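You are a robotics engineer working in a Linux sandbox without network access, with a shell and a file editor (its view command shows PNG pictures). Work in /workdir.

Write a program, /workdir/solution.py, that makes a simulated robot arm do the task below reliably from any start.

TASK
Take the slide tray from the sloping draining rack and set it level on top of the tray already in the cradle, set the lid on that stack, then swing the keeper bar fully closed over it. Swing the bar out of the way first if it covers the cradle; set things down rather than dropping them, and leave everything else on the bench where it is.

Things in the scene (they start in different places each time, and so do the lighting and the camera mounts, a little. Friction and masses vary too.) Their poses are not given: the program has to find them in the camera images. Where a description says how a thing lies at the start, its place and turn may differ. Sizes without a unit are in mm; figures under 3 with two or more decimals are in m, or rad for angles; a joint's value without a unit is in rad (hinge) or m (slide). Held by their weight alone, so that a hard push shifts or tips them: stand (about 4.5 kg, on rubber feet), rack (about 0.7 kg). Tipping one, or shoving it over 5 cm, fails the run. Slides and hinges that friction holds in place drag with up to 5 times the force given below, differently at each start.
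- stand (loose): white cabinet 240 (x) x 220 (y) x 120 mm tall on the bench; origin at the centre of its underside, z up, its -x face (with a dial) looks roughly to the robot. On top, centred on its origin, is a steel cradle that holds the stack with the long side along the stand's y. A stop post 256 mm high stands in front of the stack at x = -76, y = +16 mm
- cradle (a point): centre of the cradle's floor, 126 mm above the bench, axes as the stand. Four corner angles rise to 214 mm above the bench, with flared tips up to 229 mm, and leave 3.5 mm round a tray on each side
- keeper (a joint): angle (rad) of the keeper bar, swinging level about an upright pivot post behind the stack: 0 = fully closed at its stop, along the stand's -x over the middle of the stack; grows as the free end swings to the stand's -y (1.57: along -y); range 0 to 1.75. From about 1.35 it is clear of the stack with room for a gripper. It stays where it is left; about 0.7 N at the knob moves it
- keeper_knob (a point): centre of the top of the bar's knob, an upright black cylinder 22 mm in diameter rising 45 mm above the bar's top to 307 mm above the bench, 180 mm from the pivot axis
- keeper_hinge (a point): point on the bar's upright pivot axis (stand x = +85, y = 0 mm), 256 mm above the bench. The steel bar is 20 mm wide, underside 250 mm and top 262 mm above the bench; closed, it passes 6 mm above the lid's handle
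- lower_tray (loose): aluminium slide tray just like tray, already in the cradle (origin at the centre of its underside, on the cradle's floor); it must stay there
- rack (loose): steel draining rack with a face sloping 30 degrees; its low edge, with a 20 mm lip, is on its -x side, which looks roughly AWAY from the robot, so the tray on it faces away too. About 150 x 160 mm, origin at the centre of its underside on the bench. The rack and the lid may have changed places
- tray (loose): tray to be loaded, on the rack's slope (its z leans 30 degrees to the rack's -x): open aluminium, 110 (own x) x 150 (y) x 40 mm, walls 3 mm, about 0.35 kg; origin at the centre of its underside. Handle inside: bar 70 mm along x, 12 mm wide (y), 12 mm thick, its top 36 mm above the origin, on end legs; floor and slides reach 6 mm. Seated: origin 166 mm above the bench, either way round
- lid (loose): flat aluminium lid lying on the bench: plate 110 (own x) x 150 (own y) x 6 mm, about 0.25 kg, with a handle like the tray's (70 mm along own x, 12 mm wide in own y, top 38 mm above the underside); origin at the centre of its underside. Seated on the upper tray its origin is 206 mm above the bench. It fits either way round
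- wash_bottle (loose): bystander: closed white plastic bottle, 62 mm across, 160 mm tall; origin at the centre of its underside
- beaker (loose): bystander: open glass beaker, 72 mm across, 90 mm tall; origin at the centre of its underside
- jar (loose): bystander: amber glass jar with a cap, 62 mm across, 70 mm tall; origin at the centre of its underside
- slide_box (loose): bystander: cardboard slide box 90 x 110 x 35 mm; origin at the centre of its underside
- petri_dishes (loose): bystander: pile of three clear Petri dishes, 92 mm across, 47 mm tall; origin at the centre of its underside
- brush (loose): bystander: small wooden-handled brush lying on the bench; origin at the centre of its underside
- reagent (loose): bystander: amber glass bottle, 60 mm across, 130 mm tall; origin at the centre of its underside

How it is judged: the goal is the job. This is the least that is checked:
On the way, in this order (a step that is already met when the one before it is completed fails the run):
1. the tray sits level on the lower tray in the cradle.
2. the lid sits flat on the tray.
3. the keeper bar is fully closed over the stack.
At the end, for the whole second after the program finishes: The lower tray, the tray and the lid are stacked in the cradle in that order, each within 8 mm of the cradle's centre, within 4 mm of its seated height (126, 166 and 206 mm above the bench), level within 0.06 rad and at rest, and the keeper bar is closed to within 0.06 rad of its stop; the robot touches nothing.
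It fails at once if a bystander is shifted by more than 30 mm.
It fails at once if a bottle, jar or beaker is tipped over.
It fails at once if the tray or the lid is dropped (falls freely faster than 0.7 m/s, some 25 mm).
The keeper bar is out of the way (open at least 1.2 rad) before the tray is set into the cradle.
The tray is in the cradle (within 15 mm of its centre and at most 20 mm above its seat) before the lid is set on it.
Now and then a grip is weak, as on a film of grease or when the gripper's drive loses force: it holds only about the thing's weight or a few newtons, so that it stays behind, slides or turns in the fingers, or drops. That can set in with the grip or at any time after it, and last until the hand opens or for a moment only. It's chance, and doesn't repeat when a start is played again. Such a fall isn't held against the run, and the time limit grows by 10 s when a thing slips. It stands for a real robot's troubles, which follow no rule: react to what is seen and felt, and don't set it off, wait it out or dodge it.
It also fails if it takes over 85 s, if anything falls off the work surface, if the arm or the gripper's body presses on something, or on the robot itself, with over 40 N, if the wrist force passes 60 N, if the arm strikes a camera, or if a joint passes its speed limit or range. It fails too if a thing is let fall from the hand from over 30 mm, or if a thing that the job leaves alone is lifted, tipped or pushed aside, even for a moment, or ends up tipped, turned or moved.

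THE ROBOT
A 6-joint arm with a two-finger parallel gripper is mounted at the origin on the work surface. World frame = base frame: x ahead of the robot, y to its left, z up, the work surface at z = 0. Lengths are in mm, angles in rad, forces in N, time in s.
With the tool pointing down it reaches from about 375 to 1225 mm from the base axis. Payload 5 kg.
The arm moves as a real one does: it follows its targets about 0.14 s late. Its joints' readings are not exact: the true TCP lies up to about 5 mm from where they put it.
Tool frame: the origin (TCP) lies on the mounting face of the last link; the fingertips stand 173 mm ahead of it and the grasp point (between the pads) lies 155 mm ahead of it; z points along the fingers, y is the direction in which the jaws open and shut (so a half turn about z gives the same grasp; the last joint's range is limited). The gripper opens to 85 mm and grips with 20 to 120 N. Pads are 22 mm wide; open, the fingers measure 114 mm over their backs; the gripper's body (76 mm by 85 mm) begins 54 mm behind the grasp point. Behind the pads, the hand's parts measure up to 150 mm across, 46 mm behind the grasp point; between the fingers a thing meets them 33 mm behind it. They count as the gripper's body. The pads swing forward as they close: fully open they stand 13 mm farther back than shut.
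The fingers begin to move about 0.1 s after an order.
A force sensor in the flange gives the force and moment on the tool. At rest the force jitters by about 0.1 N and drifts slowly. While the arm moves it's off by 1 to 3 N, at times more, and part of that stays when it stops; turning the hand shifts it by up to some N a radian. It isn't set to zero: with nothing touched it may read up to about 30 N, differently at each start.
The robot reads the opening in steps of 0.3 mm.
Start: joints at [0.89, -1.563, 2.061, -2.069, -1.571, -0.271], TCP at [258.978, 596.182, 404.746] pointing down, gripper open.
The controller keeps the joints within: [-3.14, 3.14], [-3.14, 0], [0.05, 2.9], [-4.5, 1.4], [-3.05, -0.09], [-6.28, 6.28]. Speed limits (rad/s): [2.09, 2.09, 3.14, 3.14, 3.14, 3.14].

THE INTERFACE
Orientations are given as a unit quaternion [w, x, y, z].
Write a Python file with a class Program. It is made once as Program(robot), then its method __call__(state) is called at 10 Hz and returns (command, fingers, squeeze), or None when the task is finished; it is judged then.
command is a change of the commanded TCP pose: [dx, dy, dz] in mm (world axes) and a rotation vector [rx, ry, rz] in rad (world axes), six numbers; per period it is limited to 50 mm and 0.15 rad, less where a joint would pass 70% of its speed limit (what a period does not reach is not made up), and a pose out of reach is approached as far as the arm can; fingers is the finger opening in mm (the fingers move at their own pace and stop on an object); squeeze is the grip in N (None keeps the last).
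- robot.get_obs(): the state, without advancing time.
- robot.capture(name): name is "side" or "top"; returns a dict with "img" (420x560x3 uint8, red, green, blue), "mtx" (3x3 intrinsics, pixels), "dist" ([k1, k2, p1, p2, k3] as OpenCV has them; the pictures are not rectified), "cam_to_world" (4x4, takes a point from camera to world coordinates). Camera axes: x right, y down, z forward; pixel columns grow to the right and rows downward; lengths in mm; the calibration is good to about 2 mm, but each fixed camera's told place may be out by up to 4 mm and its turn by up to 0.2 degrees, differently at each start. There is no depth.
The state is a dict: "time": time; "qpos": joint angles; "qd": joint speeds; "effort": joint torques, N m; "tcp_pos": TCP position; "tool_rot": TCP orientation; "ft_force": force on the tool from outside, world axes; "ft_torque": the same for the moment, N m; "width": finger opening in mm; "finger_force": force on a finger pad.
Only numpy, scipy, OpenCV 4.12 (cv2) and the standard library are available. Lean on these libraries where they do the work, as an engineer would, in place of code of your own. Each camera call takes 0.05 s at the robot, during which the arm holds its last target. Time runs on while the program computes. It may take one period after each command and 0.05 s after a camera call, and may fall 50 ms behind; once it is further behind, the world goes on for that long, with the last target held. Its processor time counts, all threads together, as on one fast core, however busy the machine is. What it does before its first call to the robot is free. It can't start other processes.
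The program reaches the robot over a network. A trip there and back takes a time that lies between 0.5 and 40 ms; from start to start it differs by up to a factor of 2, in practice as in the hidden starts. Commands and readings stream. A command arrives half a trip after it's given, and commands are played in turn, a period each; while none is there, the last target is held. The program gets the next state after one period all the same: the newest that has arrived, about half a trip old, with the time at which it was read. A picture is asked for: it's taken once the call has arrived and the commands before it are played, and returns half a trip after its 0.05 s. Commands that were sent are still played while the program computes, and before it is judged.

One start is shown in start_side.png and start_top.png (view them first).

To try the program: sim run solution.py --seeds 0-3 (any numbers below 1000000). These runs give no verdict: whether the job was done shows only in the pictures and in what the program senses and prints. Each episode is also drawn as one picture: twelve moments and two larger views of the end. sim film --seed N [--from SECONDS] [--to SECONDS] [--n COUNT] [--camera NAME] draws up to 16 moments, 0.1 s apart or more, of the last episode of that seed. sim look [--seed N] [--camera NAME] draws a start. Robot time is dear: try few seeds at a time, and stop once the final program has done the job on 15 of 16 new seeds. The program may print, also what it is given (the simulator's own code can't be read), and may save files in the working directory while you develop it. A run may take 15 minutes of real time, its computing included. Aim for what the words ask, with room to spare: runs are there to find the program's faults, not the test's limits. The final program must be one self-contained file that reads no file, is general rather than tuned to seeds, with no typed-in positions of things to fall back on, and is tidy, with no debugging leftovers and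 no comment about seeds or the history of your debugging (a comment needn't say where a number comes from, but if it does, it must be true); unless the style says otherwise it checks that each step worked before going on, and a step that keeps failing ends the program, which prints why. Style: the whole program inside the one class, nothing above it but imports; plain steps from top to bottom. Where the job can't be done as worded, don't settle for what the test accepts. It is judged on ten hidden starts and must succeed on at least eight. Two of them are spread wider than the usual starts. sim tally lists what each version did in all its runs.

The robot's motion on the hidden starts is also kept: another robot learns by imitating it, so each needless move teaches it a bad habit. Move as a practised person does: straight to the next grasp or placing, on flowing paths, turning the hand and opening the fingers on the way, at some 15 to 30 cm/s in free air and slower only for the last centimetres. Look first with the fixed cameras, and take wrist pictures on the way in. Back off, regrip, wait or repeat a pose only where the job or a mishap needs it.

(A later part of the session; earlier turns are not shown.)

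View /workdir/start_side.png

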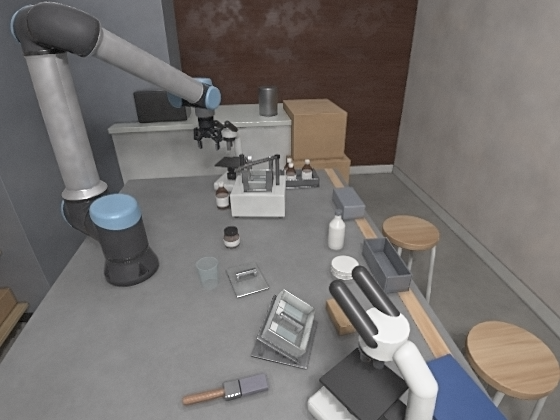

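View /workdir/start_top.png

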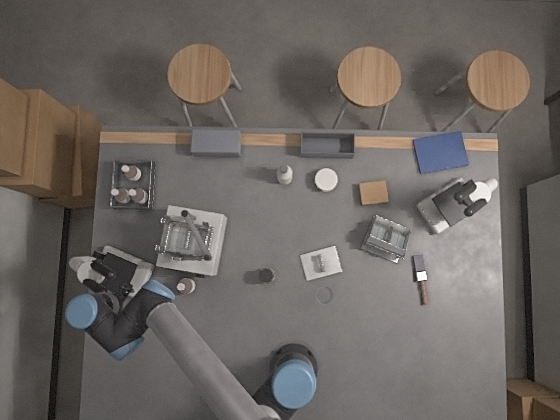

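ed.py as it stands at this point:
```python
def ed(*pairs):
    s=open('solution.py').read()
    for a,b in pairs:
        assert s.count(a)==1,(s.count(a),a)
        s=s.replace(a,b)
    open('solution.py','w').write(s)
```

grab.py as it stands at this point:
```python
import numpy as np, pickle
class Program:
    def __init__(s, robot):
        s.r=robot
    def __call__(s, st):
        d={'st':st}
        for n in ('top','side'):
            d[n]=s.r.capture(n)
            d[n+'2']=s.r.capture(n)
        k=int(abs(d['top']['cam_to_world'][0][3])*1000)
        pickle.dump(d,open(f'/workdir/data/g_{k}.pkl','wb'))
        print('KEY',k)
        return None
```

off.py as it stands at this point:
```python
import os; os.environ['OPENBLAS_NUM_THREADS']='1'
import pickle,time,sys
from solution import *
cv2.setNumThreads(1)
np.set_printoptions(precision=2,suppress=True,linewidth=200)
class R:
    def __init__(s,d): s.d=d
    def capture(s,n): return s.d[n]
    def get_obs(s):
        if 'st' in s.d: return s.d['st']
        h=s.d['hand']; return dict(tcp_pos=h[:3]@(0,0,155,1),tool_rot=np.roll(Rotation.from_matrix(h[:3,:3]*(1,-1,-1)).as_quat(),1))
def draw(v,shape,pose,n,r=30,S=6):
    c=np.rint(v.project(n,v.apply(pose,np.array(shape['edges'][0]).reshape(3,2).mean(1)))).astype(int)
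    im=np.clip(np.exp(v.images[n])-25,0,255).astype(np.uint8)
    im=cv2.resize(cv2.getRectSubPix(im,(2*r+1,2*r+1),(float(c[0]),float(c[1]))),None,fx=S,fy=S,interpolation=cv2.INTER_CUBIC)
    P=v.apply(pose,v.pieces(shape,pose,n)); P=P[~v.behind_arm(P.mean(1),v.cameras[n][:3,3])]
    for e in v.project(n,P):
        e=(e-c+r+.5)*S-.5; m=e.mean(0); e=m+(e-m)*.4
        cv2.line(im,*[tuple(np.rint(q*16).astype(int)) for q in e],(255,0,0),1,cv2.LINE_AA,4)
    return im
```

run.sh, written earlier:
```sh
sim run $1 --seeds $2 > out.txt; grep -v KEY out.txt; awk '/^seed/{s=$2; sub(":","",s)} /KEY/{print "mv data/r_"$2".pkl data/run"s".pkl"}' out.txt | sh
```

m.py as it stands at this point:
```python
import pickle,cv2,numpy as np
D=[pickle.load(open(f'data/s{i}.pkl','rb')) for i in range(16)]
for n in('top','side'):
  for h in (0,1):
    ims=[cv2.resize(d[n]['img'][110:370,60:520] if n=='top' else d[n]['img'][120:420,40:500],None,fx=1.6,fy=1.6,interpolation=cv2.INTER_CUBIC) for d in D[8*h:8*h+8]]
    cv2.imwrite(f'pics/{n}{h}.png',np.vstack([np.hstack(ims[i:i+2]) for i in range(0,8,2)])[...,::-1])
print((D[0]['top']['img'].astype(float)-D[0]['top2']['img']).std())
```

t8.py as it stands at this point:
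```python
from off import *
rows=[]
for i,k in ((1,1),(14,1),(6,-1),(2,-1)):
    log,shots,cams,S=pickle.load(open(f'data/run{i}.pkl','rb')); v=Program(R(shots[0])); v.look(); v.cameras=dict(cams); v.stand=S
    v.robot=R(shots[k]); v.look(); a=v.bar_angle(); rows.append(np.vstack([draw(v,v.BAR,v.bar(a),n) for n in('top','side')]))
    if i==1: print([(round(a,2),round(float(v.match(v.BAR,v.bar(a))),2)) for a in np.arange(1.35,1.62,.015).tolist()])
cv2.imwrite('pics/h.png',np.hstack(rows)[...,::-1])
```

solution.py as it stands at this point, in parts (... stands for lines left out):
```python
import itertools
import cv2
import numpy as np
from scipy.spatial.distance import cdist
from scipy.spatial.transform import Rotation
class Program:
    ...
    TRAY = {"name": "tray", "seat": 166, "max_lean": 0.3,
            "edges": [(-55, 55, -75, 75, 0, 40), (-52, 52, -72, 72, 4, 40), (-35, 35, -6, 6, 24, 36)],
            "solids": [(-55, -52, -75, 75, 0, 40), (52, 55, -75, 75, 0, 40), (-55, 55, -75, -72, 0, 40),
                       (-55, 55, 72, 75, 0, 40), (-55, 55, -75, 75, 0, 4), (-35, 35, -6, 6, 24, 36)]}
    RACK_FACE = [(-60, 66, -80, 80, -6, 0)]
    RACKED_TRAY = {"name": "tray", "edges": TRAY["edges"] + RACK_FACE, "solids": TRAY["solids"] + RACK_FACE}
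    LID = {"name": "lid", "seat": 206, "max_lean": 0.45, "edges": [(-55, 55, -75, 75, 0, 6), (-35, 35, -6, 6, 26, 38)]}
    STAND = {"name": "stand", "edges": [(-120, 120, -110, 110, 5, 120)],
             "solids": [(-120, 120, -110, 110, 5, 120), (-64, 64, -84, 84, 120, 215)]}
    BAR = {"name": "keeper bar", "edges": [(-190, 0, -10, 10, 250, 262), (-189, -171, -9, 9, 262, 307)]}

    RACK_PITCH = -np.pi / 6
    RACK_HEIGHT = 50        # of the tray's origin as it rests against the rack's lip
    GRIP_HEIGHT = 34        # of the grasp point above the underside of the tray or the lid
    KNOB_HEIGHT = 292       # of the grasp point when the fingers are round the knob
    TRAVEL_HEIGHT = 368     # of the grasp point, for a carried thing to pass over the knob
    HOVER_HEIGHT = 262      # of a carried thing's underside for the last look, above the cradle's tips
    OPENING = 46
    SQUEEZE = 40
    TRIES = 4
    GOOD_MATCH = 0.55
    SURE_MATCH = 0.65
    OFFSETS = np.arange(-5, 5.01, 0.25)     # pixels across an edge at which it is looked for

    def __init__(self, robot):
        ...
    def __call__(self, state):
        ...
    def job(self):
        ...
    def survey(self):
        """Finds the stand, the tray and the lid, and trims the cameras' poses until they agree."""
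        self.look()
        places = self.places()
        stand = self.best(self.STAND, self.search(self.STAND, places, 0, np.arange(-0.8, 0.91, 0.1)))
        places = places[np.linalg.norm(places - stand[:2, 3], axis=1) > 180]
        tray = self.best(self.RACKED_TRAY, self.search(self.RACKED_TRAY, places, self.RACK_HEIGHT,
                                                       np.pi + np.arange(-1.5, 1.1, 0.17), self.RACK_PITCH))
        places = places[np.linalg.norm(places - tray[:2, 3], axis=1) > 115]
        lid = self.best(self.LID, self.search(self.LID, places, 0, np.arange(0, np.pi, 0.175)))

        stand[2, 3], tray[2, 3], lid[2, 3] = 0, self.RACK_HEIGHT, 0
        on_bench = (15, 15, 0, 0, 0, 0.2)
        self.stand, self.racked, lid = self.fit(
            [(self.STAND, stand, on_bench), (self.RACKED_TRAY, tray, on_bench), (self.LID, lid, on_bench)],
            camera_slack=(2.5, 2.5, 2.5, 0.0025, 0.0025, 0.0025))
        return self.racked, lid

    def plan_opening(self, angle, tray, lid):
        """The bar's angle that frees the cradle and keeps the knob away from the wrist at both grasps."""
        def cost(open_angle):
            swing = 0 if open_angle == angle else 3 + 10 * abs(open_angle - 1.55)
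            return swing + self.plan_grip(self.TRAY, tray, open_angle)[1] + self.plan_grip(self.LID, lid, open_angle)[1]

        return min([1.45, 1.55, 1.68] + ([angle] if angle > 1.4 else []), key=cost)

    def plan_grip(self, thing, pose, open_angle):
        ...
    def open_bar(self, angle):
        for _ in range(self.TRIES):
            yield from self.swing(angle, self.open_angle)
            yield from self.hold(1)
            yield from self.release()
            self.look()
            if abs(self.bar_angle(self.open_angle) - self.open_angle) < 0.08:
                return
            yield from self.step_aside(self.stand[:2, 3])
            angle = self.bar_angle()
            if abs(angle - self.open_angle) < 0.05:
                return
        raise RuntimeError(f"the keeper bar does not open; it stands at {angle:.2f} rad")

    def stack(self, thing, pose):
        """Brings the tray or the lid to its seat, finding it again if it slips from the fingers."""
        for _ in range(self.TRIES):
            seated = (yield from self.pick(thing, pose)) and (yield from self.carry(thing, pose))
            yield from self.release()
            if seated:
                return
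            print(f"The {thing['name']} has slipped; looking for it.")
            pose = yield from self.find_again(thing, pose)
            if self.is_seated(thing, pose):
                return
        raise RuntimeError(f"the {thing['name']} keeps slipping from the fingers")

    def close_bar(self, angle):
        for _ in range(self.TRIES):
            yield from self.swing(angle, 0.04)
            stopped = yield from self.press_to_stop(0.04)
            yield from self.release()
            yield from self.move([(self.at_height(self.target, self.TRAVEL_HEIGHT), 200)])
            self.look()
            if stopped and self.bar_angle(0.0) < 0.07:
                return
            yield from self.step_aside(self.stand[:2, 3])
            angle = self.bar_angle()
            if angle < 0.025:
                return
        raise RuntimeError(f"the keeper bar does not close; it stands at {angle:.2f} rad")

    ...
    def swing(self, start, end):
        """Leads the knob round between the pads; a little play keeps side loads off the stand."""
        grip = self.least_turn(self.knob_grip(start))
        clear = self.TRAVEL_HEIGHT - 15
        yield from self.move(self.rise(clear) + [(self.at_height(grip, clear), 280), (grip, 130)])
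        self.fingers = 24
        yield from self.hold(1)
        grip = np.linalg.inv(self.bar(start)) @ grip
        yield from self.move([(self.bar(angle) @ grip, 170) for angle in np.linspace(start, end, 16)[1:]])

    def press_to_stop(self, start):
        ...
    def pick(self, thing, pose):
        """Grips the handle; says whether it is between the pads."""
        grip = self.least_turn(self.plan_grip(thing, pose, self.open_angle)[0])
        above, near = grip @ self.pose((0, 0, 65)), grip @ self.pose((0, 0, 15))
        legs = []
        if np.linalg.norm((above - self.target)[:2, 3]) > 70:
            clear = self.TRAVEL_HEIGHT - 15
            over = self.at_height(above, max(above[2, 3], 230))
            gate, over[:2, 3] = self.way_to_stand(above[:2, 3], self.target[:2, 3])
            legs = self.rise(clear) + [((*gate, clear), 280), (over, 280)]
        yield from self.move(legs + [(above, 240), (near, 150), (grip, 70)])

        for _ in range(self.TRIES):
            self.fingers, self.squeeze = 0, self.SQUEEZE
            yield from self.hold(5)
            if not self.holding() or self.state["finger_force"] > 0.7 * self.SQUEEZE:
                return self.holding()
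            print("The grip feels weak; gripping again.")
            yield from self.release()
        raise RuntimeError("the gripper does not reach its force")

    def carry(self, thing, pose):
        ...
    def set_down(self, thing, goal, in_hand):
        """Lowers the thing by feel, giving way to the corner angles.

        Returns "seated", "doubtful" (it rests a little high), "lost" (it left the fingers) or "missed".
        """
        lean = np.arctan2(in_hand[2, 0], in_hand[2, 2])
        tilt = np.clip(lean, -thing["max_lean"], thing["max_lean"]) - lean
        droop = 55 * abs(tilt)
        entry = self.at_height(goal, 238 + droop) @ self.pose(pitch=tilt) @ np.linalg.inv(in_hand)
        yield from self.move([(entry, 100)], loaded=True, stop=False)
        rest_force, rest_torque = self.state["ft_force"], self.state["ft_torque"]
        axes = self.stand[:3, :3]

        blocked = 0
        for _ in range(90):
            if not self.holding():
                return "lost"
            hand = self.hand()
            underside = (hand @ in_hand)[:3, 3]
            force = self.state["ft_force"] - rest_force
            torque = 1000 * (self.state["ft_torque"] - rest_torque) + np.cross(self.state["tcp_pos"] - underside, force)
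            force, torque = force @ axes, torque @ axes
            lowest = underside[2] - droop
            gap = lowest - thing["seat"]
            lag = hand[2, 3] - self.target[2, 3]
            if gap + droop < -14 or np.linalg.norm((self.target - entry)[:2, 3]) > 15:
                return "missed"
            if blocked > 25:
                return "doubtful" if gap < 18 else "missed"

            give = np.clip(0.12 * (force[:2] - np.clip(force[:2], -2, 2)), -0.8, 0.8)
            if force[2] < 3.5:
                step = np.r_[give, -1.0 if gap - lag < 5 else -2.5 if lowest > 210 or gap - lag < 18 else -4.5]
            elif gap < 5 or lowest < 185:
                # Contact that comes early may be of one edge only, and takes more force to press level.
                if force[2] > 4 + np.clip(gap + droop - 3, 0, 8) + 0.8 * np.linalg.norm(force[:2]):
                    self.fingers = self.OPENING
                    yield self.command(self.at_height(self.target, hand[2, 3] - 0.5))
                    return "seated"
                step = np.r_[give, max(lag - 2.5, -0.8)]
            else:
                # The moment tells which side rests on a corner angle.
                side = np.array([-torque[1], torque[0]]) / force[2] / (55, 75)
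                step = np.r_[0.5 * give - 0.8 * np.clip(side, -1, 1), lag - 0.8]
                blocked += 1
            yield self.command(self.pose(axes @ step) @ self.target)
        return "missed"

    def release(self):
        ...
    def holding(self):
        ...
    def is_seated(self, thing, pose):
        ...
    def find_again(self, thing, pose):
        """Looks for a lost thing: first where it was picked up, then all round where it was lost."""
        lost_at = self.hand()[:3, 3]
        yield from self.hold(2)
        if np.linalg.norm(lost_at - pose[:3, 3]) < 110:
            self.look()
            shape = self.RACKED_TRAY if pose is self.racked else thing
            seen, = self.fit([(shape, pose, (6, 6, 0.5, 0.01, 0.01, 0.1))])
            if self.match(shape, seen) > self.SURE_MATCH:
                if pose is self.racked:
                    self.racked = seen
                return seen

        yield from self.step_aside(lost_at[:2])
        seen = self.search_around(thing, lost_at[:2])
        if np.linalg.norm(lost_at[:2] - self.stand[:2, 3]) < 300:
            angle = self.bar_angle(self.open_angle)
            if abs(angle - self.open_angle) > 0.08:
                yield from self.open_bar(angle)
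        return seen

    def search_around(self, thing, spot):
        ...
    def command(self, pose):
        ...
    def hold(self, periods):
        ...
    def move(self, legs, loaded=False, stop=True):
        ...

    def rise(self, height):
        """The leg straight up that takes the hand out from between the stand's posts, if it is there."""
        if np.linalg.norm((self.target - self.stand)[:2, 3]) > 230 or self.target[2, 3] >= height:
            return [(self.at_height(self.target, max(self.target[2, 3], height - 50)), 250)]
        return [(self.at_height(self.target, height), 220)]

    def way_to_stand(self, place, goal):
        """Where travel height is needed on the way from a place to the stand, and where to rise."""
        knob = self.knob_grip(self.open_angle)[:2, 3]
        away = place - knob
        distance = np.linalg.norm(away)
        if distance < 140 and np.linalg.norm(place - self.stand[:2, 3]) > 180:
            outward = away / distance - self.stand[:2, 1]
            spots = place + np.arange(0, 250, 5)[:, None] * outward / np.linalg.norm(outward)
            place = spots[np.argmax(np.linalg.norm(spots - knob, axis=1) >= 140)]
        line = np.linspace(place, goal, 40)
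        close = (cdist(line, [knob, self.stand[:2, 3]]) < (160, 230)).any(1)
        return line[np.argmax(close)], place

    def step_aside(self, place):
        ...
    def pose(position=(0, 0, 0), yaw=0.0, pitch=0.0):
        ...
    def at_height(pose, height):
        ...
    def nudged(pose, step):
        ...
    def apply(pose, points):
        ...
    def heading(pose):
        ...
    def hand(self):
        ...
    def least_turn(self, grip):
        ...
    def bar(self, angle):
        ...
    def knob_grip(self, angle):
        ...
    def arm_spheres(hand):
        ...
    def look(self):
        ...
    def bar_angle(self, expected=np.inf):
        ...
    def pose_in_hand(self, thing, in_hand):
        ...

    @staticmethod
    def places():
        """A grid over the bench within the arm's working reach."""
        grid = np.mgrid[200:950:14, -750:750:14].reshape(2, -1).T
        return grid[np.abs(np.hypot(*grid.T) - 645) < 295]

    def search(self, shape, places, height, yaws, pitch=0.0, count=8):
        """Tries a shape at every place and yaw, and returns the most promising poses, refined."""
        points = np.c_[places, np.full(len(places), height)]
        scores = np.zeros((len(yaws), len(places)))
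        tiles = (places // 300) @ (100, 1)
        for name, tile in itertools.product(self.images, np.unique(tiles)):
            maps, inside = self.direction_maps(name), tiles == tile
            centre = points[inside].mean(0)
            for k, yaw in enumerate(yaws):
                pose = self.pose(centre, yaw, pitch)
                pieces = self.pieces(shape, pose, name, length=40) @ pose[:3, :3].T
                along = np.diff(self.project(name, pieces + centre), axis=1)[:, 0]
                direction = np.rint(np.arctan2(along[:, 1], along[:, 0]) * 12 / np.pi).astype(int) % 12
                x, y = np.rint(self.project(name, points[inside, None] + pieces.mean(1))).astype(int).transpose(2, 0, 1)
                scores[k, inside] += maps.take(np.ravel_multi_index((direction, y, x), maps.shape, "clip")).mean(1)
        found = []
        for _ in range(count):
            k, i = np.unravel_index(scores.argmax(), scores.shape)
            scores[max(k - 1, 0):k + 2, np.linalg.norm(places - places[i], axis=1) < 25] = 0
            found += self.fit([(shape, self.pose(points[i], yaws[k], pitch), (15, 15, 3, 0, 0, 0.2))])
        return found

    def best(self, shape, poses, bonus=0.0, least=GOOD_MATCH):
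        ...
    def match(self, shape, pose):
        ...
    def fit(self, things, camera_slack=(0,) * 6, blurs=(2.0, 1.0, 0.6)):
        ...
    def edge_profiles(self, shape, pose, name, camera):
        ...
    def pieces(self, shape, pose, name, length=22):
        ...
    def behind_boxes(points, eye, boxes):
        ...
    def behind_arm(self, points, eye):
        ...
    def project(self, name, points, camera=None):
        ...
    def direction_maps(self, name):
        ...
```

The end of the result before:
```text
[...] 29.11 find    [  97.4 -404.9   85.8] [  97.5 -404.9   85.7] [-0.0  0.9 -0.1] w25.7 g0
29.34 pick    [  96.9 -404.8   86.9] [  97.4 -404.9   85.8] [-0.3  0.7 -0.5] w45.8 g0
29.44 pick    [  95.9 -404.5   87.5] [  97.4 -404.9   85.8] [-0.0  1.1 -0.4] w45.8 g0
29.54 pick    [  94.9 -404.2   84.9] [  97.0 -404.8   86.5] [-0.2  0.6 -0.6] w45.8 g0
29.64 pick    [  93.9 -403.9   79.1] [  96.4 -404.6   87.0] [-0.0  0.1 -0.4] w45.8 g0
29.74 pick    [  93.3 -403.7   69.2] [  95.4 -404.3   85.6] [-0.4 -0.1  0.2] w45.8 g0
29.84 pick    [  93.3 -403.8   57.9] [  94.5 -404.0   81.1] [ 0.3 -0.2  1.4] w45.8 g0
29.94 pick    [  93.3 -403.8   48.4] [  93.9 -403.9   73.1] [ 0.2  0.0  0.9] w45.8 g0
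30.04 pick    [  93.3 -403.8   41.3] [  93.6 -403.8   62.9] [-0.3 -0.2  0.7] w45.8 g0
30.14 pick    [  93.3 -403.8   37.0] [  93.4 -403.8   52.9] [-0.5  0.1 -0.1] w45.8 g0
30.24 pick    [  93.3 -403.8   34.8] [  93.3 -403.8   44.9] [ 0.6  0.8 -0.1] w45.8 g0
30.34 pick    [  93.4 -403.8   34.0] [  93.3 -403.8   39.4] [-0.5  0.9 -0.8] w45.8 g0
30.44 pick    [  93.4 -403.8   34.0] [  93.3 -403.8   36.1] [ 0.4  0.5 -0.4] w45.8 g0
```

```bash
cd /workdir; python3 - <<'E'
from ed import ed
s=open('solution.py').read()
def between(a,b): return s[s.index(a):s.index(b)]
ed((between('            torque = 1000 *','            force, torque = force @'),
'''            lever = self.apply(hand, (0, 0, self.SENSOR_HEIGHT)) - underside
            torque = 1000 * (self.state["ft_torque"] - rest_torque) + np.cross(lever, force)
'''),
('    OPENING = 46\n',"    SENSOR_HEIGHT = 238     # above the grasp point, of the point about which moments are taken to be read\n    OPENING = 46\n"),
('blocked > 25','blocked > 20'),
(between('            give = np.clip','            yield self.command(self.pose(axes @ step)'),
'''            press, rub = force[2], np.linalg.norm(force[:2])
            support = np.array([-torque[1], torque[0]]) / max(press, 1) / (55, 75)      # 1 at the thing's edge
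            flat = np.abs(support).max() < 0.45 and rub < 0.35 * press
            give = np.clip(0.12 * (force[:2] - np.clip(force[:2], -2, 2)), -0.8, 0.8)
            if press < 3.5:
                if gap - lag < 5:
                    step = np.r_[give, -1.0]
                elif lowest > 210:
                    step = np.r_[give, -1.5 if blocked else -2.5]
                else:
                    step = np.r_[give, -2.5 if gap - lag < 18 else -4.5]
            elif gap < 5 or lowest < 185 or (flat and gap < 15):
                # Contact that comes early may be of one edge only, and takes more force to press level.
                if press > 4 + np.clip(gap + droop - 3, 0, 8) + 0.8 * rub:
                    self.fingers = self.OPENING
                    yield self.command(self.at_height(self.target, hand[2, 3] - 0.5))
                    return "seated"
                step = np.r_[give, max(lag - 2.5, -0.8)]
            else:
                # On a corner angle: ease off, and shift with its push and away from the side that bears.
                step = np.r_[0.8 * np.clip(2.5 * force[:2] / press - support, -1, 1), lag - 0.2]
                blocked += 1
'''),
('if np.linalg.norm(lost_at - pose[:3, 3]) < 110:','if pose[2, 3] < 100 and np.linalg.norm(lost_at - pose[:3, 3]) < 110:'))
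E
(cat solution.py hook.py inj2.py; echo "ERR=(0,0,11,0)") > dev.py; sh run.sh dev.py 10
(cat solution.py hook.py inj2.py; echo "ERR=(0,0,4,.13)") > dev.py; sh run.sh dev.py 13
(cat solution.py hook.py inj2.py; echo "ERR=(7,-7,0,0)") > dev.py; sh run.sh dev.py 4
(cat solution.py hook.py inj2.py; echo "ERR=(4,0,0,0)") > dev.py; sh run.sh dev.py 6
```

```text
seed 10: ran (35.9 s, 1.06 s of it while the program computed)
  peaks (forces smoothed over 0.04 s; joint_speed as a share of its limit): {'wrist_N': 37.52, 'joint_speed': 0.47}
  printed:
    0.1 bar 0.823 m 0.72
    plan 1.55 tray [ 173.5  -584.41] lid [ 117.47 -384.9 ] [0.78 0.7  0.73]
    5.4 bar 1.528 m 0.71
    13.8 inhand tray [0.88 0.89 1.08] [-0.    0.    0.12] 0.74
    16.8 set seated [ 1.51  0.95 12.1 ] F 27.4
    25.6 inhand lid [3.25 0.68 0.02] [ 0.    0.   -0.07] 0.66
    27.4 set seated [ 1.45  0.86 12.03] F 24.8
    stop True 0.5
    34.5 bar 0.030 m 0.67
    Done: tray and lid are stacked and the keeper bar is closed.
seed 10 drawn, picture: /workdir/pics/film_42_10.png
1 run
seed 13: ran (41.09 s, 1.99 s of it while the program computed)
  peaks (forces smoothed over 0.04 s; joint_speed as a share of its limit): {'wrist_N': 15.88, 'joint_speed': 0.46}
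  printed:
    0.1 bar 1.030 m 0.75
    plan 1.55 tray [  77.3  -568.76] lid [  -6.06 -382.69] [0.81 0.75 0.82]
    6.0 bar 1.534 m 0.84
    14.1 inhand tray [-0.32 -1.79 -0.2 ] [ 0.    0.   -0.04] 0.79
    17.8 set seated [3.78 0.49 8.06] F 13.9
    26.4 inhand lid [-3.14  0.55 -0.07] [-0.    0.   -0.12] 0.86
    30.2 set doubtful [1.4  2.11 7.52] F 13.6
    The lid has slipped; looking for it.
    33.0 bar 1.532 m 0.81
    33.0 found [571.64 298.6  209.49] [-0.03  0.05  1.  ] 0.8628199 was [500.3  -76.52   0.  ]
    stop True 1.5
    39.7 bar -0.017 m 0.66
    Done: tray and lid are stacked and the keeper bar is closed.
seed 13 drawn, picture: /workdir/pics/film_43_13.png
1 run
seed 4: ran (39.86 s, 1.19 s of it while the program computed)
  peaks (forces smoothed over 0.04 s; joint_speed as a share of its limit): {'wrist_N': 19.98, 'joint_speed': 0.48}
  printed:
    0.1 bar 0.520 m 0.72
    plan 1.55 tray [ 202.7 -593.1] lid [  97.41 -404.92] [0.73 0.72 0.82]
    5.6 bar 1.527 m 0.73
    14.1 inhand tray [-0.56 -1.65  0.2 ] [-0.    0.   -0.02] 0.71
    18.8 set seated [ 6.23 -4.25  0.08] F 24.2
    27.6 inhand lid [ 0.28 -0.83 -0.59] [ 0.   -0.   -0.06] 0.74
    31.2 set seated [ 6.17 -3.35  0.9 ] F 21.2
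    stop True 2.5
    38.5 bar 0.056 m 0.66
    Done: tray and lid are stacked and the keeper bar is closed.
seed 4 drawn, picture: /workdir/pics/film_44_4.png
1 run
seed 6: ran (37.11 s, 1.33 s of it while the program computed)
  peaks (forces smoothed over 0.04 s; joint_speed as a share of its limit): {'wrist_N': 21.23, 'joint_speed': 0.49}
  printed:
    0.1 bar 1.383 m 0.69
    plan 1.45 tray [   0.34 -305.34] lid [ 192.39 -551.95] [0.79 0.7  0.81]
    5.6 bar 1.430 m 0.69
    12.4 inhand tray [-0.69  0.79 -0.73] [ 0.   -0.   -0.05] 0.71
    17.0 set seated [4.37 1.36 1.21] F 19.5
    26.6 inhand lid [1.05 2.21 0.17] [-0.    0.    0.05] 0.62
    28.8 set seated [0.68 0.27 1.26] F 8.3
    stop True 0.7
    35.8 bar 0.016 m 0.68
    Done: tray and lid are stacked and the keeper bar is closed.
seed 6 drawn, picture: /workdir/pics/film_45_6.png
1 run
```

```bash
cd /workdir; python3 - <<'E'
from ed import ed
ed(('self.bar_angle(0.0) < 0.07','self.bar_angle(0.0) < 0.09'),("has slipped; looking for it.","has slipped or sits high; looking for it."),
("keeps slipping from the fingers","keeps slipping or sitting high"))
E
sim run grab.py --seeds 16-55 | awk '/^seed/{s=$2; sub(":","",s)} /KEY/{print "mv data/g_"$2".pkl data/s"s".pkl"}' | sh
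cat > t12.py <<'E'
from off import *
ims=[]
for i in range(16,56):
    v=Program(R(pickle.load(open(f'data/s{i}.pkl','rb')))); o=[]
    def best(sh,poses,*a,**k):
        sc=np.array([v.match(sh,p) for p in poses]); b=poses[sc.argmax()]
        q=lambda p:v.apply(p,(-180 if sh is v.BAR else 0,0,0))
        far=np.array([np.linalg.norm(q(p)-q(b))>12 for p in poses])
        o.append(f"{sc.max():.2f}/{sc[far].max(initial=0):.2f} n{(~far).sum()}"); return Program.best(v,sh,poses,*a,**k)
    v.best=best
    try: t,l=v.survey(); a=v.bar_angle()
    except RuntimeError as e: print(i,e,o); continue
    oa=v.plan_opening(a,t,l)
    print(i,*o,v.stand[:2,3].round(),round(v.heading(v.stand),2),t[:2,3].round(),l[:2,3].round(),round(a,2),round(oa,2),round(v.plan_grip(v.TRAY,t,oa)[1]),round(v.plan_grip(v.LID,l,oa)[1]),sep=' | ')
    ims.append(np.hstack([draw(v,v.STAND,v.stand,'top',45,2)[:180,:180]]+[draw(v,s,p,'top',30,3)[:180,:180] for s,p in((v.BAR,v.bar(a)),(v.TRAY,t),(v.LID,l))]))
while len(ims)%3: ims.append(ims[0]*0)
cv2.imwrite('pics/h.png',np.vstack([np.hstack(ims[k:k+3]) for k in range(0,len(ims),3)])[...,::-1])
E
python3 t12.py
```

View /workdir/pics/h.png

```text
16 | 0.84/0.67 n4 | 0.76/0.55 n2 | 0.79/0.61 n2 | 0.72/0.62 n5 | [498. 285.] | -0.13 | [ 524. -356.] | [ 530. -140.] | 0.31 | 1.55 | 0 | 0
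17 | 0.85/0.63 n4 | 0.70/0.52 n2 | 0.87/0.61 n3 | 0.72/0.56 n5 | [523. 169.] | -0.12 | [ 495. -340.] | [418. -98.] | 0.68 | 1.55 | 0 | 0
18 | 0.85/0.75 n4 | 0.71/0.47 n1 | 0.80/0.69 n1 | 0.78/0.54 n5 | [540. 364.] | -0.22 | [ 479. -387.] | [604.  22.] | 1.14 | 1.55 | 0 | 0
19 | 0.80/0.69 n5 | 0.74/0.56 n2 | 0.89/0.58 n2 | 0.70/0.66 n5 | [455. 353.] | -0.23 | [ 538. -406.] | [ 521. -168.] | 0.35 | 1.55 | 0 | 0
20 | 0.85/0.55 n7 | 0.75/0.48 n4 | 0.78/0.59 n1 | 0.75/0.55 n5 | [521. 264.] | -0.07 | [462. -71.] | [ 623. -312.] | 1.06 | 1.55 | 0 | 0
21 | 0.81/0.70 n4 | 0.68/0.49 n2 | 0.82/0.55 n2 | 0.74/0.60 n5 | [556. 343.] | -0.22 | [ 574. -123.] | [ 567. -373.] | 0.78 | 1.55 | 0 | 0
22 | 0.85/0.66 n3 | 0.72/0.51 n2 | 0.85/0.63 n1 | 0.80/0.54 n5 | [563. 275.] | -0.03 | [ 481. -244.] | [551.   6.] | 1.49 | 1.49 | 0 | 0
23 | 0.75/0.67 n4 | 0.73/0.52 n1 | 0.81/0.56 n2 | 0.77/0.55 n5 | [489. 361.] | -0.21 | [ 493. -401.] | [588. -46.] | 1.18 | 1.55 | 0 | 0
24 | 0.87/0.53 n6 | 0.74/0.54 n1 | 0.88/0.64 n2 | 0.81/0.62 n5 | [494. 241.] | -0.07 | [ 591. -143.] | [ 581. -406.] | 0.54 | 1.55 | 0 | 0
25 | 0.77/0.71 n4 | 0.71/0.55 n2 | 0.86/0.56 n2 | 0.73/0.48 n5 | [487. 360.] | -0.12 | [554.  61.] | [ 591. -360.] | 1.33 | 1.55 | 0 | 0
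26 | 0.81/0.71 n4 | 0.70/0.46 n2 | 0.80/0.59 n1 | 0.74/0.56 n5 | [498. 401.] | -0.0 | [ 549. -346.] | [549.  23.] | 0.63 | 1.55 | 0 | 0
27 | 0.85/0.70 n7 | 0.69/0.51 n1 | 0.76/0.62 n1 | 0.74/0.54 n5 | [471. 317.] | -0.14 | [ 597. -244.] | [603. -23.] | 1.26 | 1.55 | 0 | 0
28 | 0.80/0.72 n4 | 0.72/0.55 n1 | 0.84/0.58 n2 | 0.74/0.52 n5 | [520. 387.] | -0.23 | [ 623. -229.] | [542.  27.] | 1.33 | 1.55 | 0 | 0
29 | 0.82/0.63 n5 | 0.74/0.48 n3 | 0.87/0.60 n3 | 0.75/0.55 n5 | [530. 258.] | -0.16 | [ 590. -223.] | [445. -87.] | 0.95 | 1.55 | 0 | 0
30 | 0.80/0.61 n6 | 0.74/0.53 n2 | 0.85/0.54 n1 | 0.73/0.58 n5 | [489. 288.] | -0.04 | [ 529. -159.] | [ 620. -338.] | 0.49 | 1.55 | 0 | 0
31 | 0.68/0.52 n7 | 0.60/0.43 n3 | 0.68/0.55 n2 | 0.74/0.57 n5 | [525. 260.] | -0.09 | [ 579. -353.] | [616. -35.] | 0.39 | 1.55 | 0 | 0
32 | 0.79/0.66 n4 | 0.78/0.57 n2 | 0.88/0.63 n2 | 0.75/0.61 n5 | [485. 322.] | -0.14 | [498.  51.] | [ 600. -358.] | 0.62 | 1.55 | 0 | 0
33 | 0.85/0.74 n4 | 0.73/0.57 n2 | 0.84/0.62 n2 | 0.71/0.52 n5 | [555. 325.] | -0.16 | [ 471. -407.] | [463.  16.] | 1.06 | 1.55 | 0 | 0
34 | 0.83/0.69 n5 | 0.76/0.47 n4 | 0.89/0.53 n2 | 0.72/0.49 n5 | [531. 210.] | -0.02 | [ 548. -149.] | [ 486. -356.] | 0.97 | 1.55 | 0 | 0
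35 | 0.84/0.62 n6 | 0.74/0.52 n2 | 0.88/0.61 n1 | 0.70/0.54 n5 | [554. 254.] | 0.08 | [624. -94.] | [ 466. -399.] | 0.44 | 1.55 | 0 | 0
36 | 0.87/0.67 n5 | 0.73/0.55 n1 | 0.87/0.51 n4 | 0.72/0.52 n5 | [485. 179.] | -0.11 | [ 410. -458.] | [ 530. -109.] | 0.95 | 1.55 | 0 | 0
37 | 0.86/0.73 n3 | 0.72/0.53 n2 | 0.88/0.54 n1 | 0.75/0.63 n5 | [507. 408.] | -0.0 | [ 553. -172.] | [ 519. -419.] | 0.73 | 1.55 | 0 | 0
38 | 0.82/0.70 n5 | 0.75/0.52 n3 | 0.84/0.57 n1 | 0.71/0.55 n5 | [589. 237.] | -0.03 | [ 584. -304.] | [430. -56.] | 0.74 | 1.55 | 0 | 0
39 | 0.80/0.73 n4 | 0.74/0.55 n2 | 0.88/0.60 n1 | 0.73/0.59 n5 | [536. 380.] | -0.14 | [502.   1.] | [ 503. -395.] | 1.41 | 1.41 | 0 | 0
40 | 0.64/0.59 n5 | 0.66/0.65 n3 | 0.74/0.60 n2 | 0.76/0.63 n5 | [532. 223.] | -0.22 | [ 433. -167.] | [ 605. -273.] | 0.66 | 1.55 | 0 | 0
41 | 0.84/0.77 n2 | 0.69/0.51 n1 | 0.83/0.57 n2 | 0.72/0.57 n5 | [482. 414.] | 0.04 | [ 397. -385.] | [477.  18.] | 0.97 | 1.55 | 0 | 0
42 | 0.84/0.70 n6 | 0.75/0.52 n1 | 0.86/0.65 n1 | 0.73/0.52 n5 | [516. 279.] | -0.01 | [596. -52.] | [ 427. -440.] | 1.27 | 1.55 | 0 | 0
43 | 0.76/0.53 n5 | 0.80/0.53 n2 | 0.87/0.63 n3 | 0.71/0.60 n5 | [461. 253.] | 0.04 | [523.  -3.] | [ 598. -377.] | 0.39 | 1.45 | 5 | 0
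44 | 0.84/0.62 n5 | 0.72/0.57 n1 | 0.82/0.58 n1 | 0.82/0.61 n5 | [533. 337.] | 0.08 | [595. -62.] | [ 486. -343.] | 1.47 | 1.47 | 0 | 0
45 | 0.73/0.63 n5 | 0.62/0.52 n1 | 0.73/0.59 n2 | 0.72/0.51 n5 | [576. 218.] | 0.03 | [ 471. -264.] | [ 625. -155.] | 0.31 | 1.55 | 0 | 0
46 | 0.80/0.65 n3 | 0.72/0.55 n4 | 0.79/0.62 n1 | 0.80/0.55 n5 | [582. 209.] | -0.03 | [451. -40.] | [ 623. -272.] | 1.46 | 1.46 | 2 | 0
47 | 0.83/0.57 n4 | 0.67/0.52 n2 | 0.82/0.58 n1 | 0.77/0.62 n5 | [565. 221.] | -0.22 | [ 441. -292.] | [520. -71.] | 0.32 | 1.55 | 0 | 0
48 | 0.80/0.66 n4 | 0.74/0.61 n1 | 0.81/0.67 n1 | 0.82/0.63 n5 | [474. 254.] | -0.01 | [621.   5.] | [ 635. -300.] | 1.49 | 1.49 | 0 | 0
49 | 0.85/0.67 n5 | 0.74/0.50 n1 | 0.85/0.54 n1 | 0.75/0.54 n5 | [545. 209.] | -0.04 | [ 598. -332.] | [430. -35.] | 0.97 | 1.55 | 0 | 0
50 | 0.79/0.57 n6 | 0.71/0.50 n2 | 0.83/0.66 n1 | 0.74/0.56 n5 | [581. 312.] | 0.09 | [ 441. -258.] | [470.   1.] | 0.73 | 1.55 | 0 | 0
51 | 0.88/0.64 n5 | 0.69/0.54 n2 | 0.89/0.58 n2 | 0.71/0.57 n5 | [583. 250.] | -0.18 | [ 409. -323.] | [ 546. -129.] | 0.92 | 1.55 | 0 | 0
52 | 0.72/0.68 n3 | 0.69/0.60 n2 | 0.79/0.61 n1 | 0.72/0.56 n5 | [519. 369.] | -0.25 | [ 427. -264.] | [526. -15.] | 0.76 | 1.55 | 0 | 0
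53 | 0.81/0.68 n6 | 0.75/0.57 n3 | 0.89/0.62 n1 | 0.82/0.52 n5 | [462. 338.] | 0.07 | [526.   9.] | [ 498. -338.] | 1.39 | 1.55 | 0 | 0
54 | 0.79/0.71 n5 | 0.65/0.54 n2 | 0.76/0.57 n3 | 0.74/0.50 n5 | [499. 353.] | -0.05 | [ 435. -320.] | [606. -13.] | 1.21 | 1.55 | 0 | 0
55 | 0.80/0.65 n5 | 0.74/0.52 n2 | 0.80/0.66 n1 | 0.79/0.54 n5 | [587. 253.] | -0.17 | [ 593. -120.] | [ 541. -334.] | 1.52 | 1.52 | 0 | 0
```

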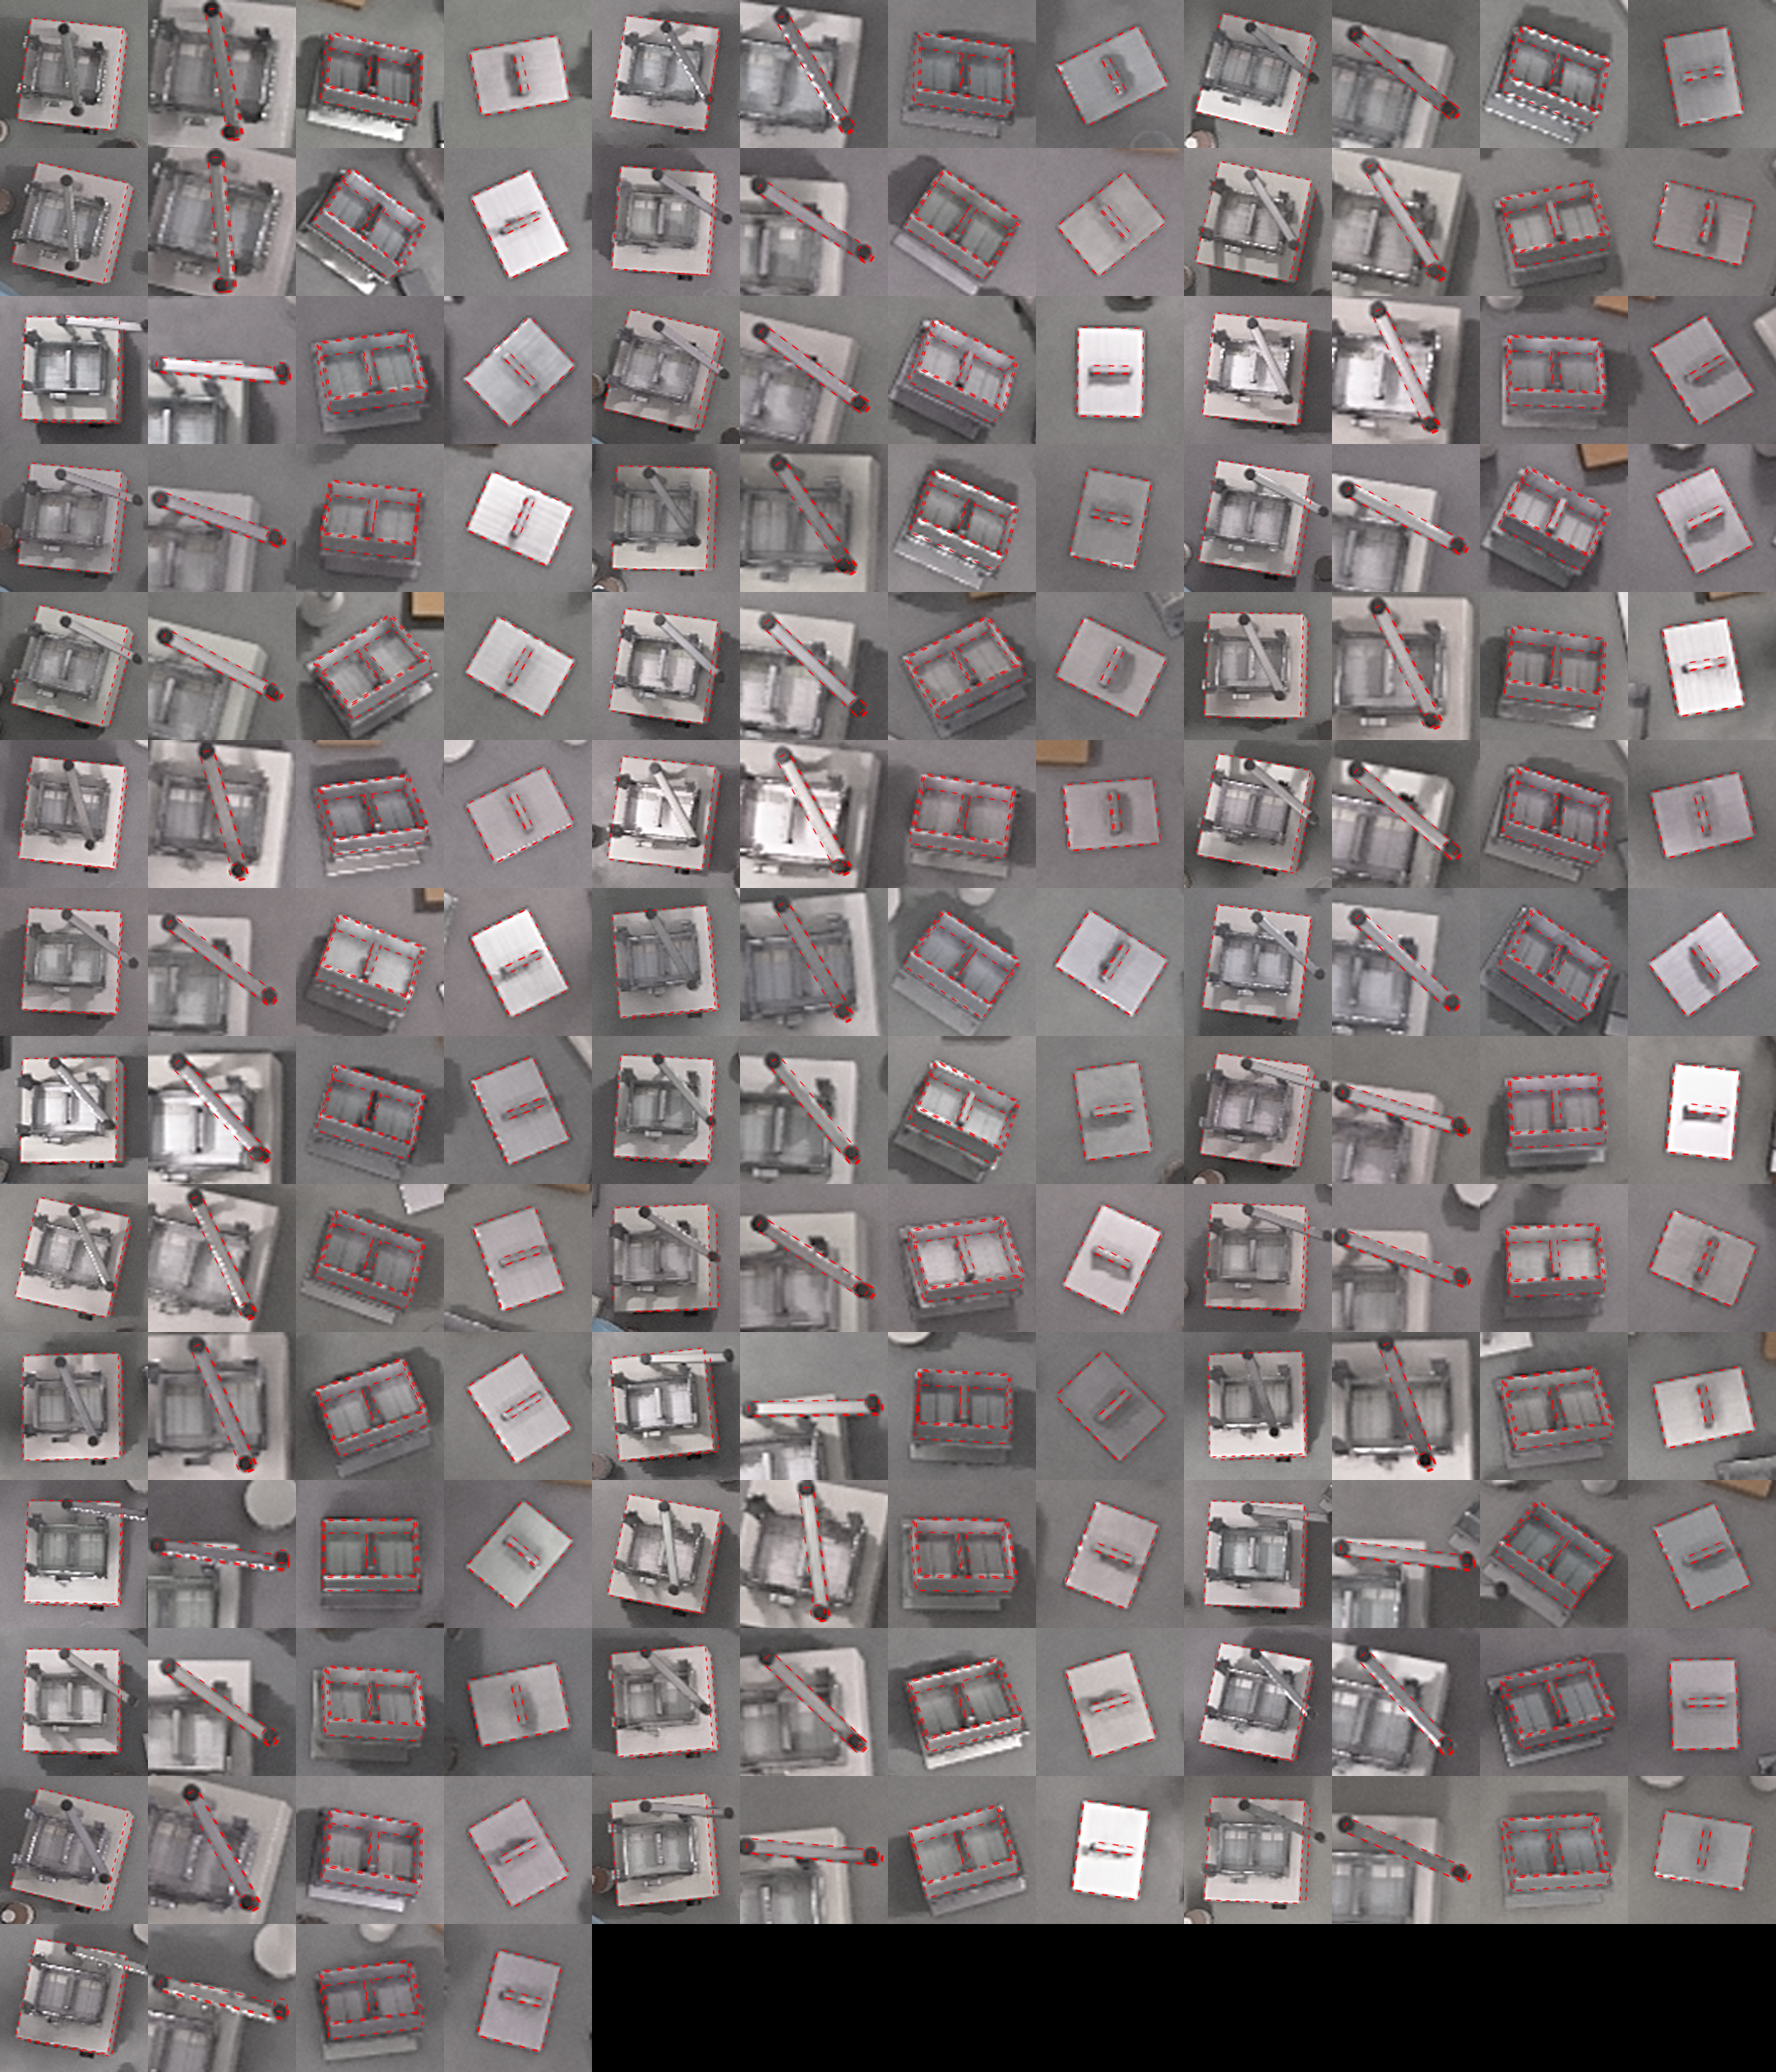

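```bash
cd /workdir; python3 - <<'E'
from ed import ed
s=open('solution.py').read()
def between(a,b): return s[s.index(a):s.index(b)]
ed((between('        self.look()\n        places = self.places()','    def plan_opening'),
'''        on_bench, camera_slack = (15, 15, 0, 0, 0, 0.2), (2.5, 2.5, 2.5, 0.0025, 0.0025, 0.0025)
        self.look()
        places = self.places()
        stand = self.best(self.STAND, self.search(self.STAND, places, 0, np.arange(-0.8, 0.91, 0.1)))
        stand, = self.fit([(self.STAND, self.at_height(stand, 0), on_bench)], camera_slack)

        places = places[np.linalg.norm(places - stand[:2, 3], axis=1) > 180]
        tray = self.best(self.RACKED_TRAY, self.search(self.RACKED_TRAY, places, self.RACK_HEIGHT,
                                                       np.pi + np.arange(-1.5, 1.1, 0.17), self.RACK_PITCH))
        places = places[np.linalg.norm(places - tray[:2, 3], axis=1) > 115]
        lid = self.best(self.LID, self.search(self.LID, places, 0, np.arange(0, np.pi, 0.175)))

        self.stand, self.racked, lid = self.fit([(self.STAND, stand, on_bench),
                                                 (self.RACKED_TRAY, self.at_height(tray, self.RACK_HEIGHT), on_bench),
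                                                 (self.LID, self.at_height(lid, 0), on_bench)], camera_slack)
        return self.racked, lid

'''),
(between('    def rise(','    def way_to_stand'),''),
('''        clear = self.TRAVEL_HEIGHT - 15
        yield from self.move(self.rise(clear) + [(self.at_height(grip, clear), 280), (grip, 130)])
''','''        yield from self.move([(self.at_height(self.target, self.CLEAR_HEIGHT), 230),
                              (self.at_height(grip, self.CLEAR_HEIGHT), 280), (grip, 130)])
'''),
('            clear = self.TRAVEL_HEIGHT - 15\n',''),
('legs = self.rise(clear) + [((*gate, clear), 280), (over, 280)]','''legs = [(self.at_height(self.target, self.CLEAR_HEIGHT), 230), ((*gate, self.CLEAR_HEIGHT), 280),
                    (over, 280)]'''),
('    TRAVEL_HEIGHT = 368','    CLEAR_HEIGHT = 353      # of the grasp point, for the empty fingers to pass over the knob\n    TRAVEL_HEIGHT = 368'),
('pitch=0.0, count=8','pitch=0.0, count=10'),
('''            yield from self.move([(self.at_height(self.target, self.TRAVEL_HEIGHT), 200)])''','''            yield from self.move([(self.at_height(self.target, self.CLEAR_HEIGHT), 200)])'''),
('above the grasp point, of the point about which moments are taken to be read','above the grasp point, roughly, of the point about which moments are read'))
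E
python3 t12.py | awk -F'|' '$1+0==31||$1+0==40||$1+0==45||$1+0==52||$1+0==54||$1+0==48||NF<10'; cat solution.py hook.py > dev.py; sh run.sh dev.py 31,39,40,43,45,48
```

```text
31 | 0.68/0.52 n8 | 0.69/0.47 n2 | 0.81/0.58 n2 | 0.75/0.57 n5 | [524. 260.] | -0.09 | [ 579. -353.] | [615. -35.] | 0.39 | 1.55 | 0 | 0
40 | 0.64/0.59 n6 | 0.72/0.51 n5 | 0.88/0.60 n2 | 0.75/0.63 n5 | [533. 224.] | -0.22 | [ 433. -167.] | [ 605. -273.] | 0.66 | 1.55 | 0 | 0
45 | 0.73/0.63 n6 | 0.70/0.48 n1 | 0.79/0.64 n2 | 0.72/0.51 n5 | [576. 219.] | 0.04 | [ 471. -264.] | [ 625. -154.] | 0.31 | 1.55 | 0 | 0
48 | 0.80/0.66 n4 | 0.78/0.58 n2 | 0.85/0.70 n1 | 0.82/0.64 n5 | [475. 255.] | -0.01 | [621.   5.] | [ 636. -300.] | 1.49 | 1.49 | 0 | 0
52 | 0.72/0.68 n3 | 0.70/0.58 n1 | 0.78/0.61 n1 | 0.71/0.56 n5 | [519. 370.] | -0.25 | [ 427. -264.] | [526. -14.] | 0.76 | 1.55 | 0 | 0
54 | 0.79/0.71 n6 | 0.66/0.57 n1 | 0.77/0.57 n3 | 0.74/0.50 n5 | [499. 353.] | -0.05 | [ 435. -320.] | [606. -13.] | 1.21 | 1.55 | 0 | 0
seed 31: ran (37.99 s, 1.43 s of it while the program computed)
  peaks (forces smoothed over 0.04 s; joint_speed as a share of its limit): {'wrist_N': 16.41, 'joint_speed': 0.47}
  printed:
    0.1 bar 0.389 m 0.75
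    plan 1.55 tray [ 107.66 -606.25] lid [ 116.31 -286.13] [0.88 0.7  0.8 ]
    6.5 bar 1.526 m 0.74
    14.9 inhand tray [-1.36 -2.41  0.04] [-0.   -0.    0.05] 0.77
    18.4 set seated [0.42 0.04 0.68] F 12.3
    26.9 inhand lid [ 1.57  0.27 -0.79] [ 0.   -0.   -0.06] 0.79
    29.2 set seated [0.73 0.19 0.48] F 12.4
    stop True 3.3
    36.6 bar 0.017 m 0.65
    Done: tray and lid are stacked and the keeper bar is closed.
seed 39: ran (35.17 s, 1.18 s of it while the program computed)
  peaks (forces smoothed over 0.04 s; joint_speed as a share of its limit): {'wrist_N': 20.06, 'joint_speed': 0.47}
  printed:
    0.1 bar 1.413 m 0.74
    plan 1.4127700669024346 tray [  20.39 -380.07] lid [  78.98 -771.5 ] [0.82 0.74 0.89]
    10.1 inhand tray [ 4.05 -4.73 -3.71] [-0.   -0.    0.12] 0.56
    13.3 set seated [ 0.42 -0.15  4.21] F 9.1
    24.2 inhand lid [-0.96 -0.93 -0.14] [-0.    0.   -0.05] 0.73
    26.6 set seated [0.74 0.4  0.98] F 16.8
    stop True 4.1
    33.8 bar 0.019 m 0.70
    Done: tray and lid are stacked and the keeper bar is closed.
seed 40: ran (37.16 s, 1.28 s of it while the program computed)
  peaks (forces smoothed over 0.04 s; joint_speed as a share of its limit): {'wrist_N': 18.42, 'joint_speed': 0.51}
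  printed:
    0.1 bar 0.660 m 0.76
    plan 1.55 tray [ -10.79 -402.79] lid [ 180.48 -468.34] [0.82 0.73 0.88]
    6.4 bar 1.532 m 0.74
    13.7 inhand tray [1.34 0.58 0.5 ] [ 0.   -0.   -0.11] 0.75
    17.1 set seated [0.91 0.32 1.22] F 15.4
    26.2 inhand lid [3.48 0.64 0.57] [-0.   -0.   -0.05] 0.84
    28.4 set seated [0.88 0.28 1.69] F 13.9
    stop True 2.5
    35.8 bar -0.022 m 0.76
    Done: tray and lid are stacked and the keeper bar is closed.
seed 43: ran (37.76 s, 1.43 s of it while the program computed)
  peaks (forces smoothed over 0.04 s; joint_speed as a share of its limit): {'wrist_N': 21.21, 'joint_speed': 0.48}
  printed:
    0.1 bar 0.391 m 0.72
    plan 1.45 tray [  52.84 -259.03] lid [ 113.61 -634.82] [0.82 0.81 0.89]
    6.5 bar 1.447 m 0.81
    13.6 inhand tray [-2.37 -2.04 -0.79] [-0.    0.    0.07] 0.76
    17.1 set seated [0.78 0.06 1.66] F 17.7
    27.1 inhand lid [2.79 1.09 0.27] [ 0.  -0.  -0.1] 0.78
    29.3 set seated [0.65 0.12 1.33] F 9.6
    stop True 1.5
    36.4 bar 0.020 m 0.75
    Done: tray and lid are stacked and the keeper bar is closed.
seed 45: ran (37.46 s, 1.38 s of it while the program computed)
  peaks (forces smoothed over 0.04 s; joint_speed as a share of its limit): {'wrist_N': 18.24, 'joint_speed': 0.46}
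  printed:
    0.1 bar 0.312 m 0.72
    plan 1.55 tray [-122.17 -478.93] lid [  35.78 -374.73] [0.85 0.7  0.79]
    6.8 bar 1.516 m 0.67
    14.4 inhand tray [-0.45 -1.13 -0.63] [ 0.    0.   -0.06] 0.71
    18.0 set seated [ 0.8   0.02 -0.35] F 18.3
    26.6 inhand lid [ 0.6  -0.11  0.49] [-0.   -0.   -0.11] 0.72
    28.8 set seated [0.75 0.05 1.67] F 14.1
    stop True 2.4
    36.1 bar -0.018 m 0.69
    Done: tray and lid are stacked and the keeper bar is closed.
seed 48: ran (34.54 s, 1.51 s of it while the program computed)
  peaks (forces smoothed over 0.04 s; joint_speed as a share of its limit): {'wrist_N': 17.98, 'joint_speed': 0.41}
  printed:
    0.1 bar 1.490 m 0.83
    plan 1.4901651951146047 tray [ 148.78 -248.34] lid [ 166.21 -553.41] [0.81 0.78 0.85]
    10.7 inhand tray [ 0.39 -0.62  0.6 ] [-0.   -0.   -0.12] 0.78
    14.2 set seated [0.88 0.15 1.16] F 15.1
    23.7 inhand lid [3.27 1.82 0.09] [ 0.   -0.   -0.03] 0.85
    25.9 set seated [0.59 0.16 1.18] F 9.8
    stop True 1.5
    33.1 bar -0.017 m 0.75
    Done: tray and lid are stacked and the keeper bar is closed.
seed 31 drawn, picture: /workdir/pics/film_91_31.png
seed 39 drawn, picture: /workdir/pics/film_91_39.png
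seed 40 drawn, picture: /workdir/pics/film_91_40.png
seed 43 drawn, picture: /workdir/pics/film_91_43.png
seed 45 drawn, picture: /workdir/pics/film_91_45.png
seed 48 drawn, picture: /workdir/pics/film_91_48.png
6 run
```

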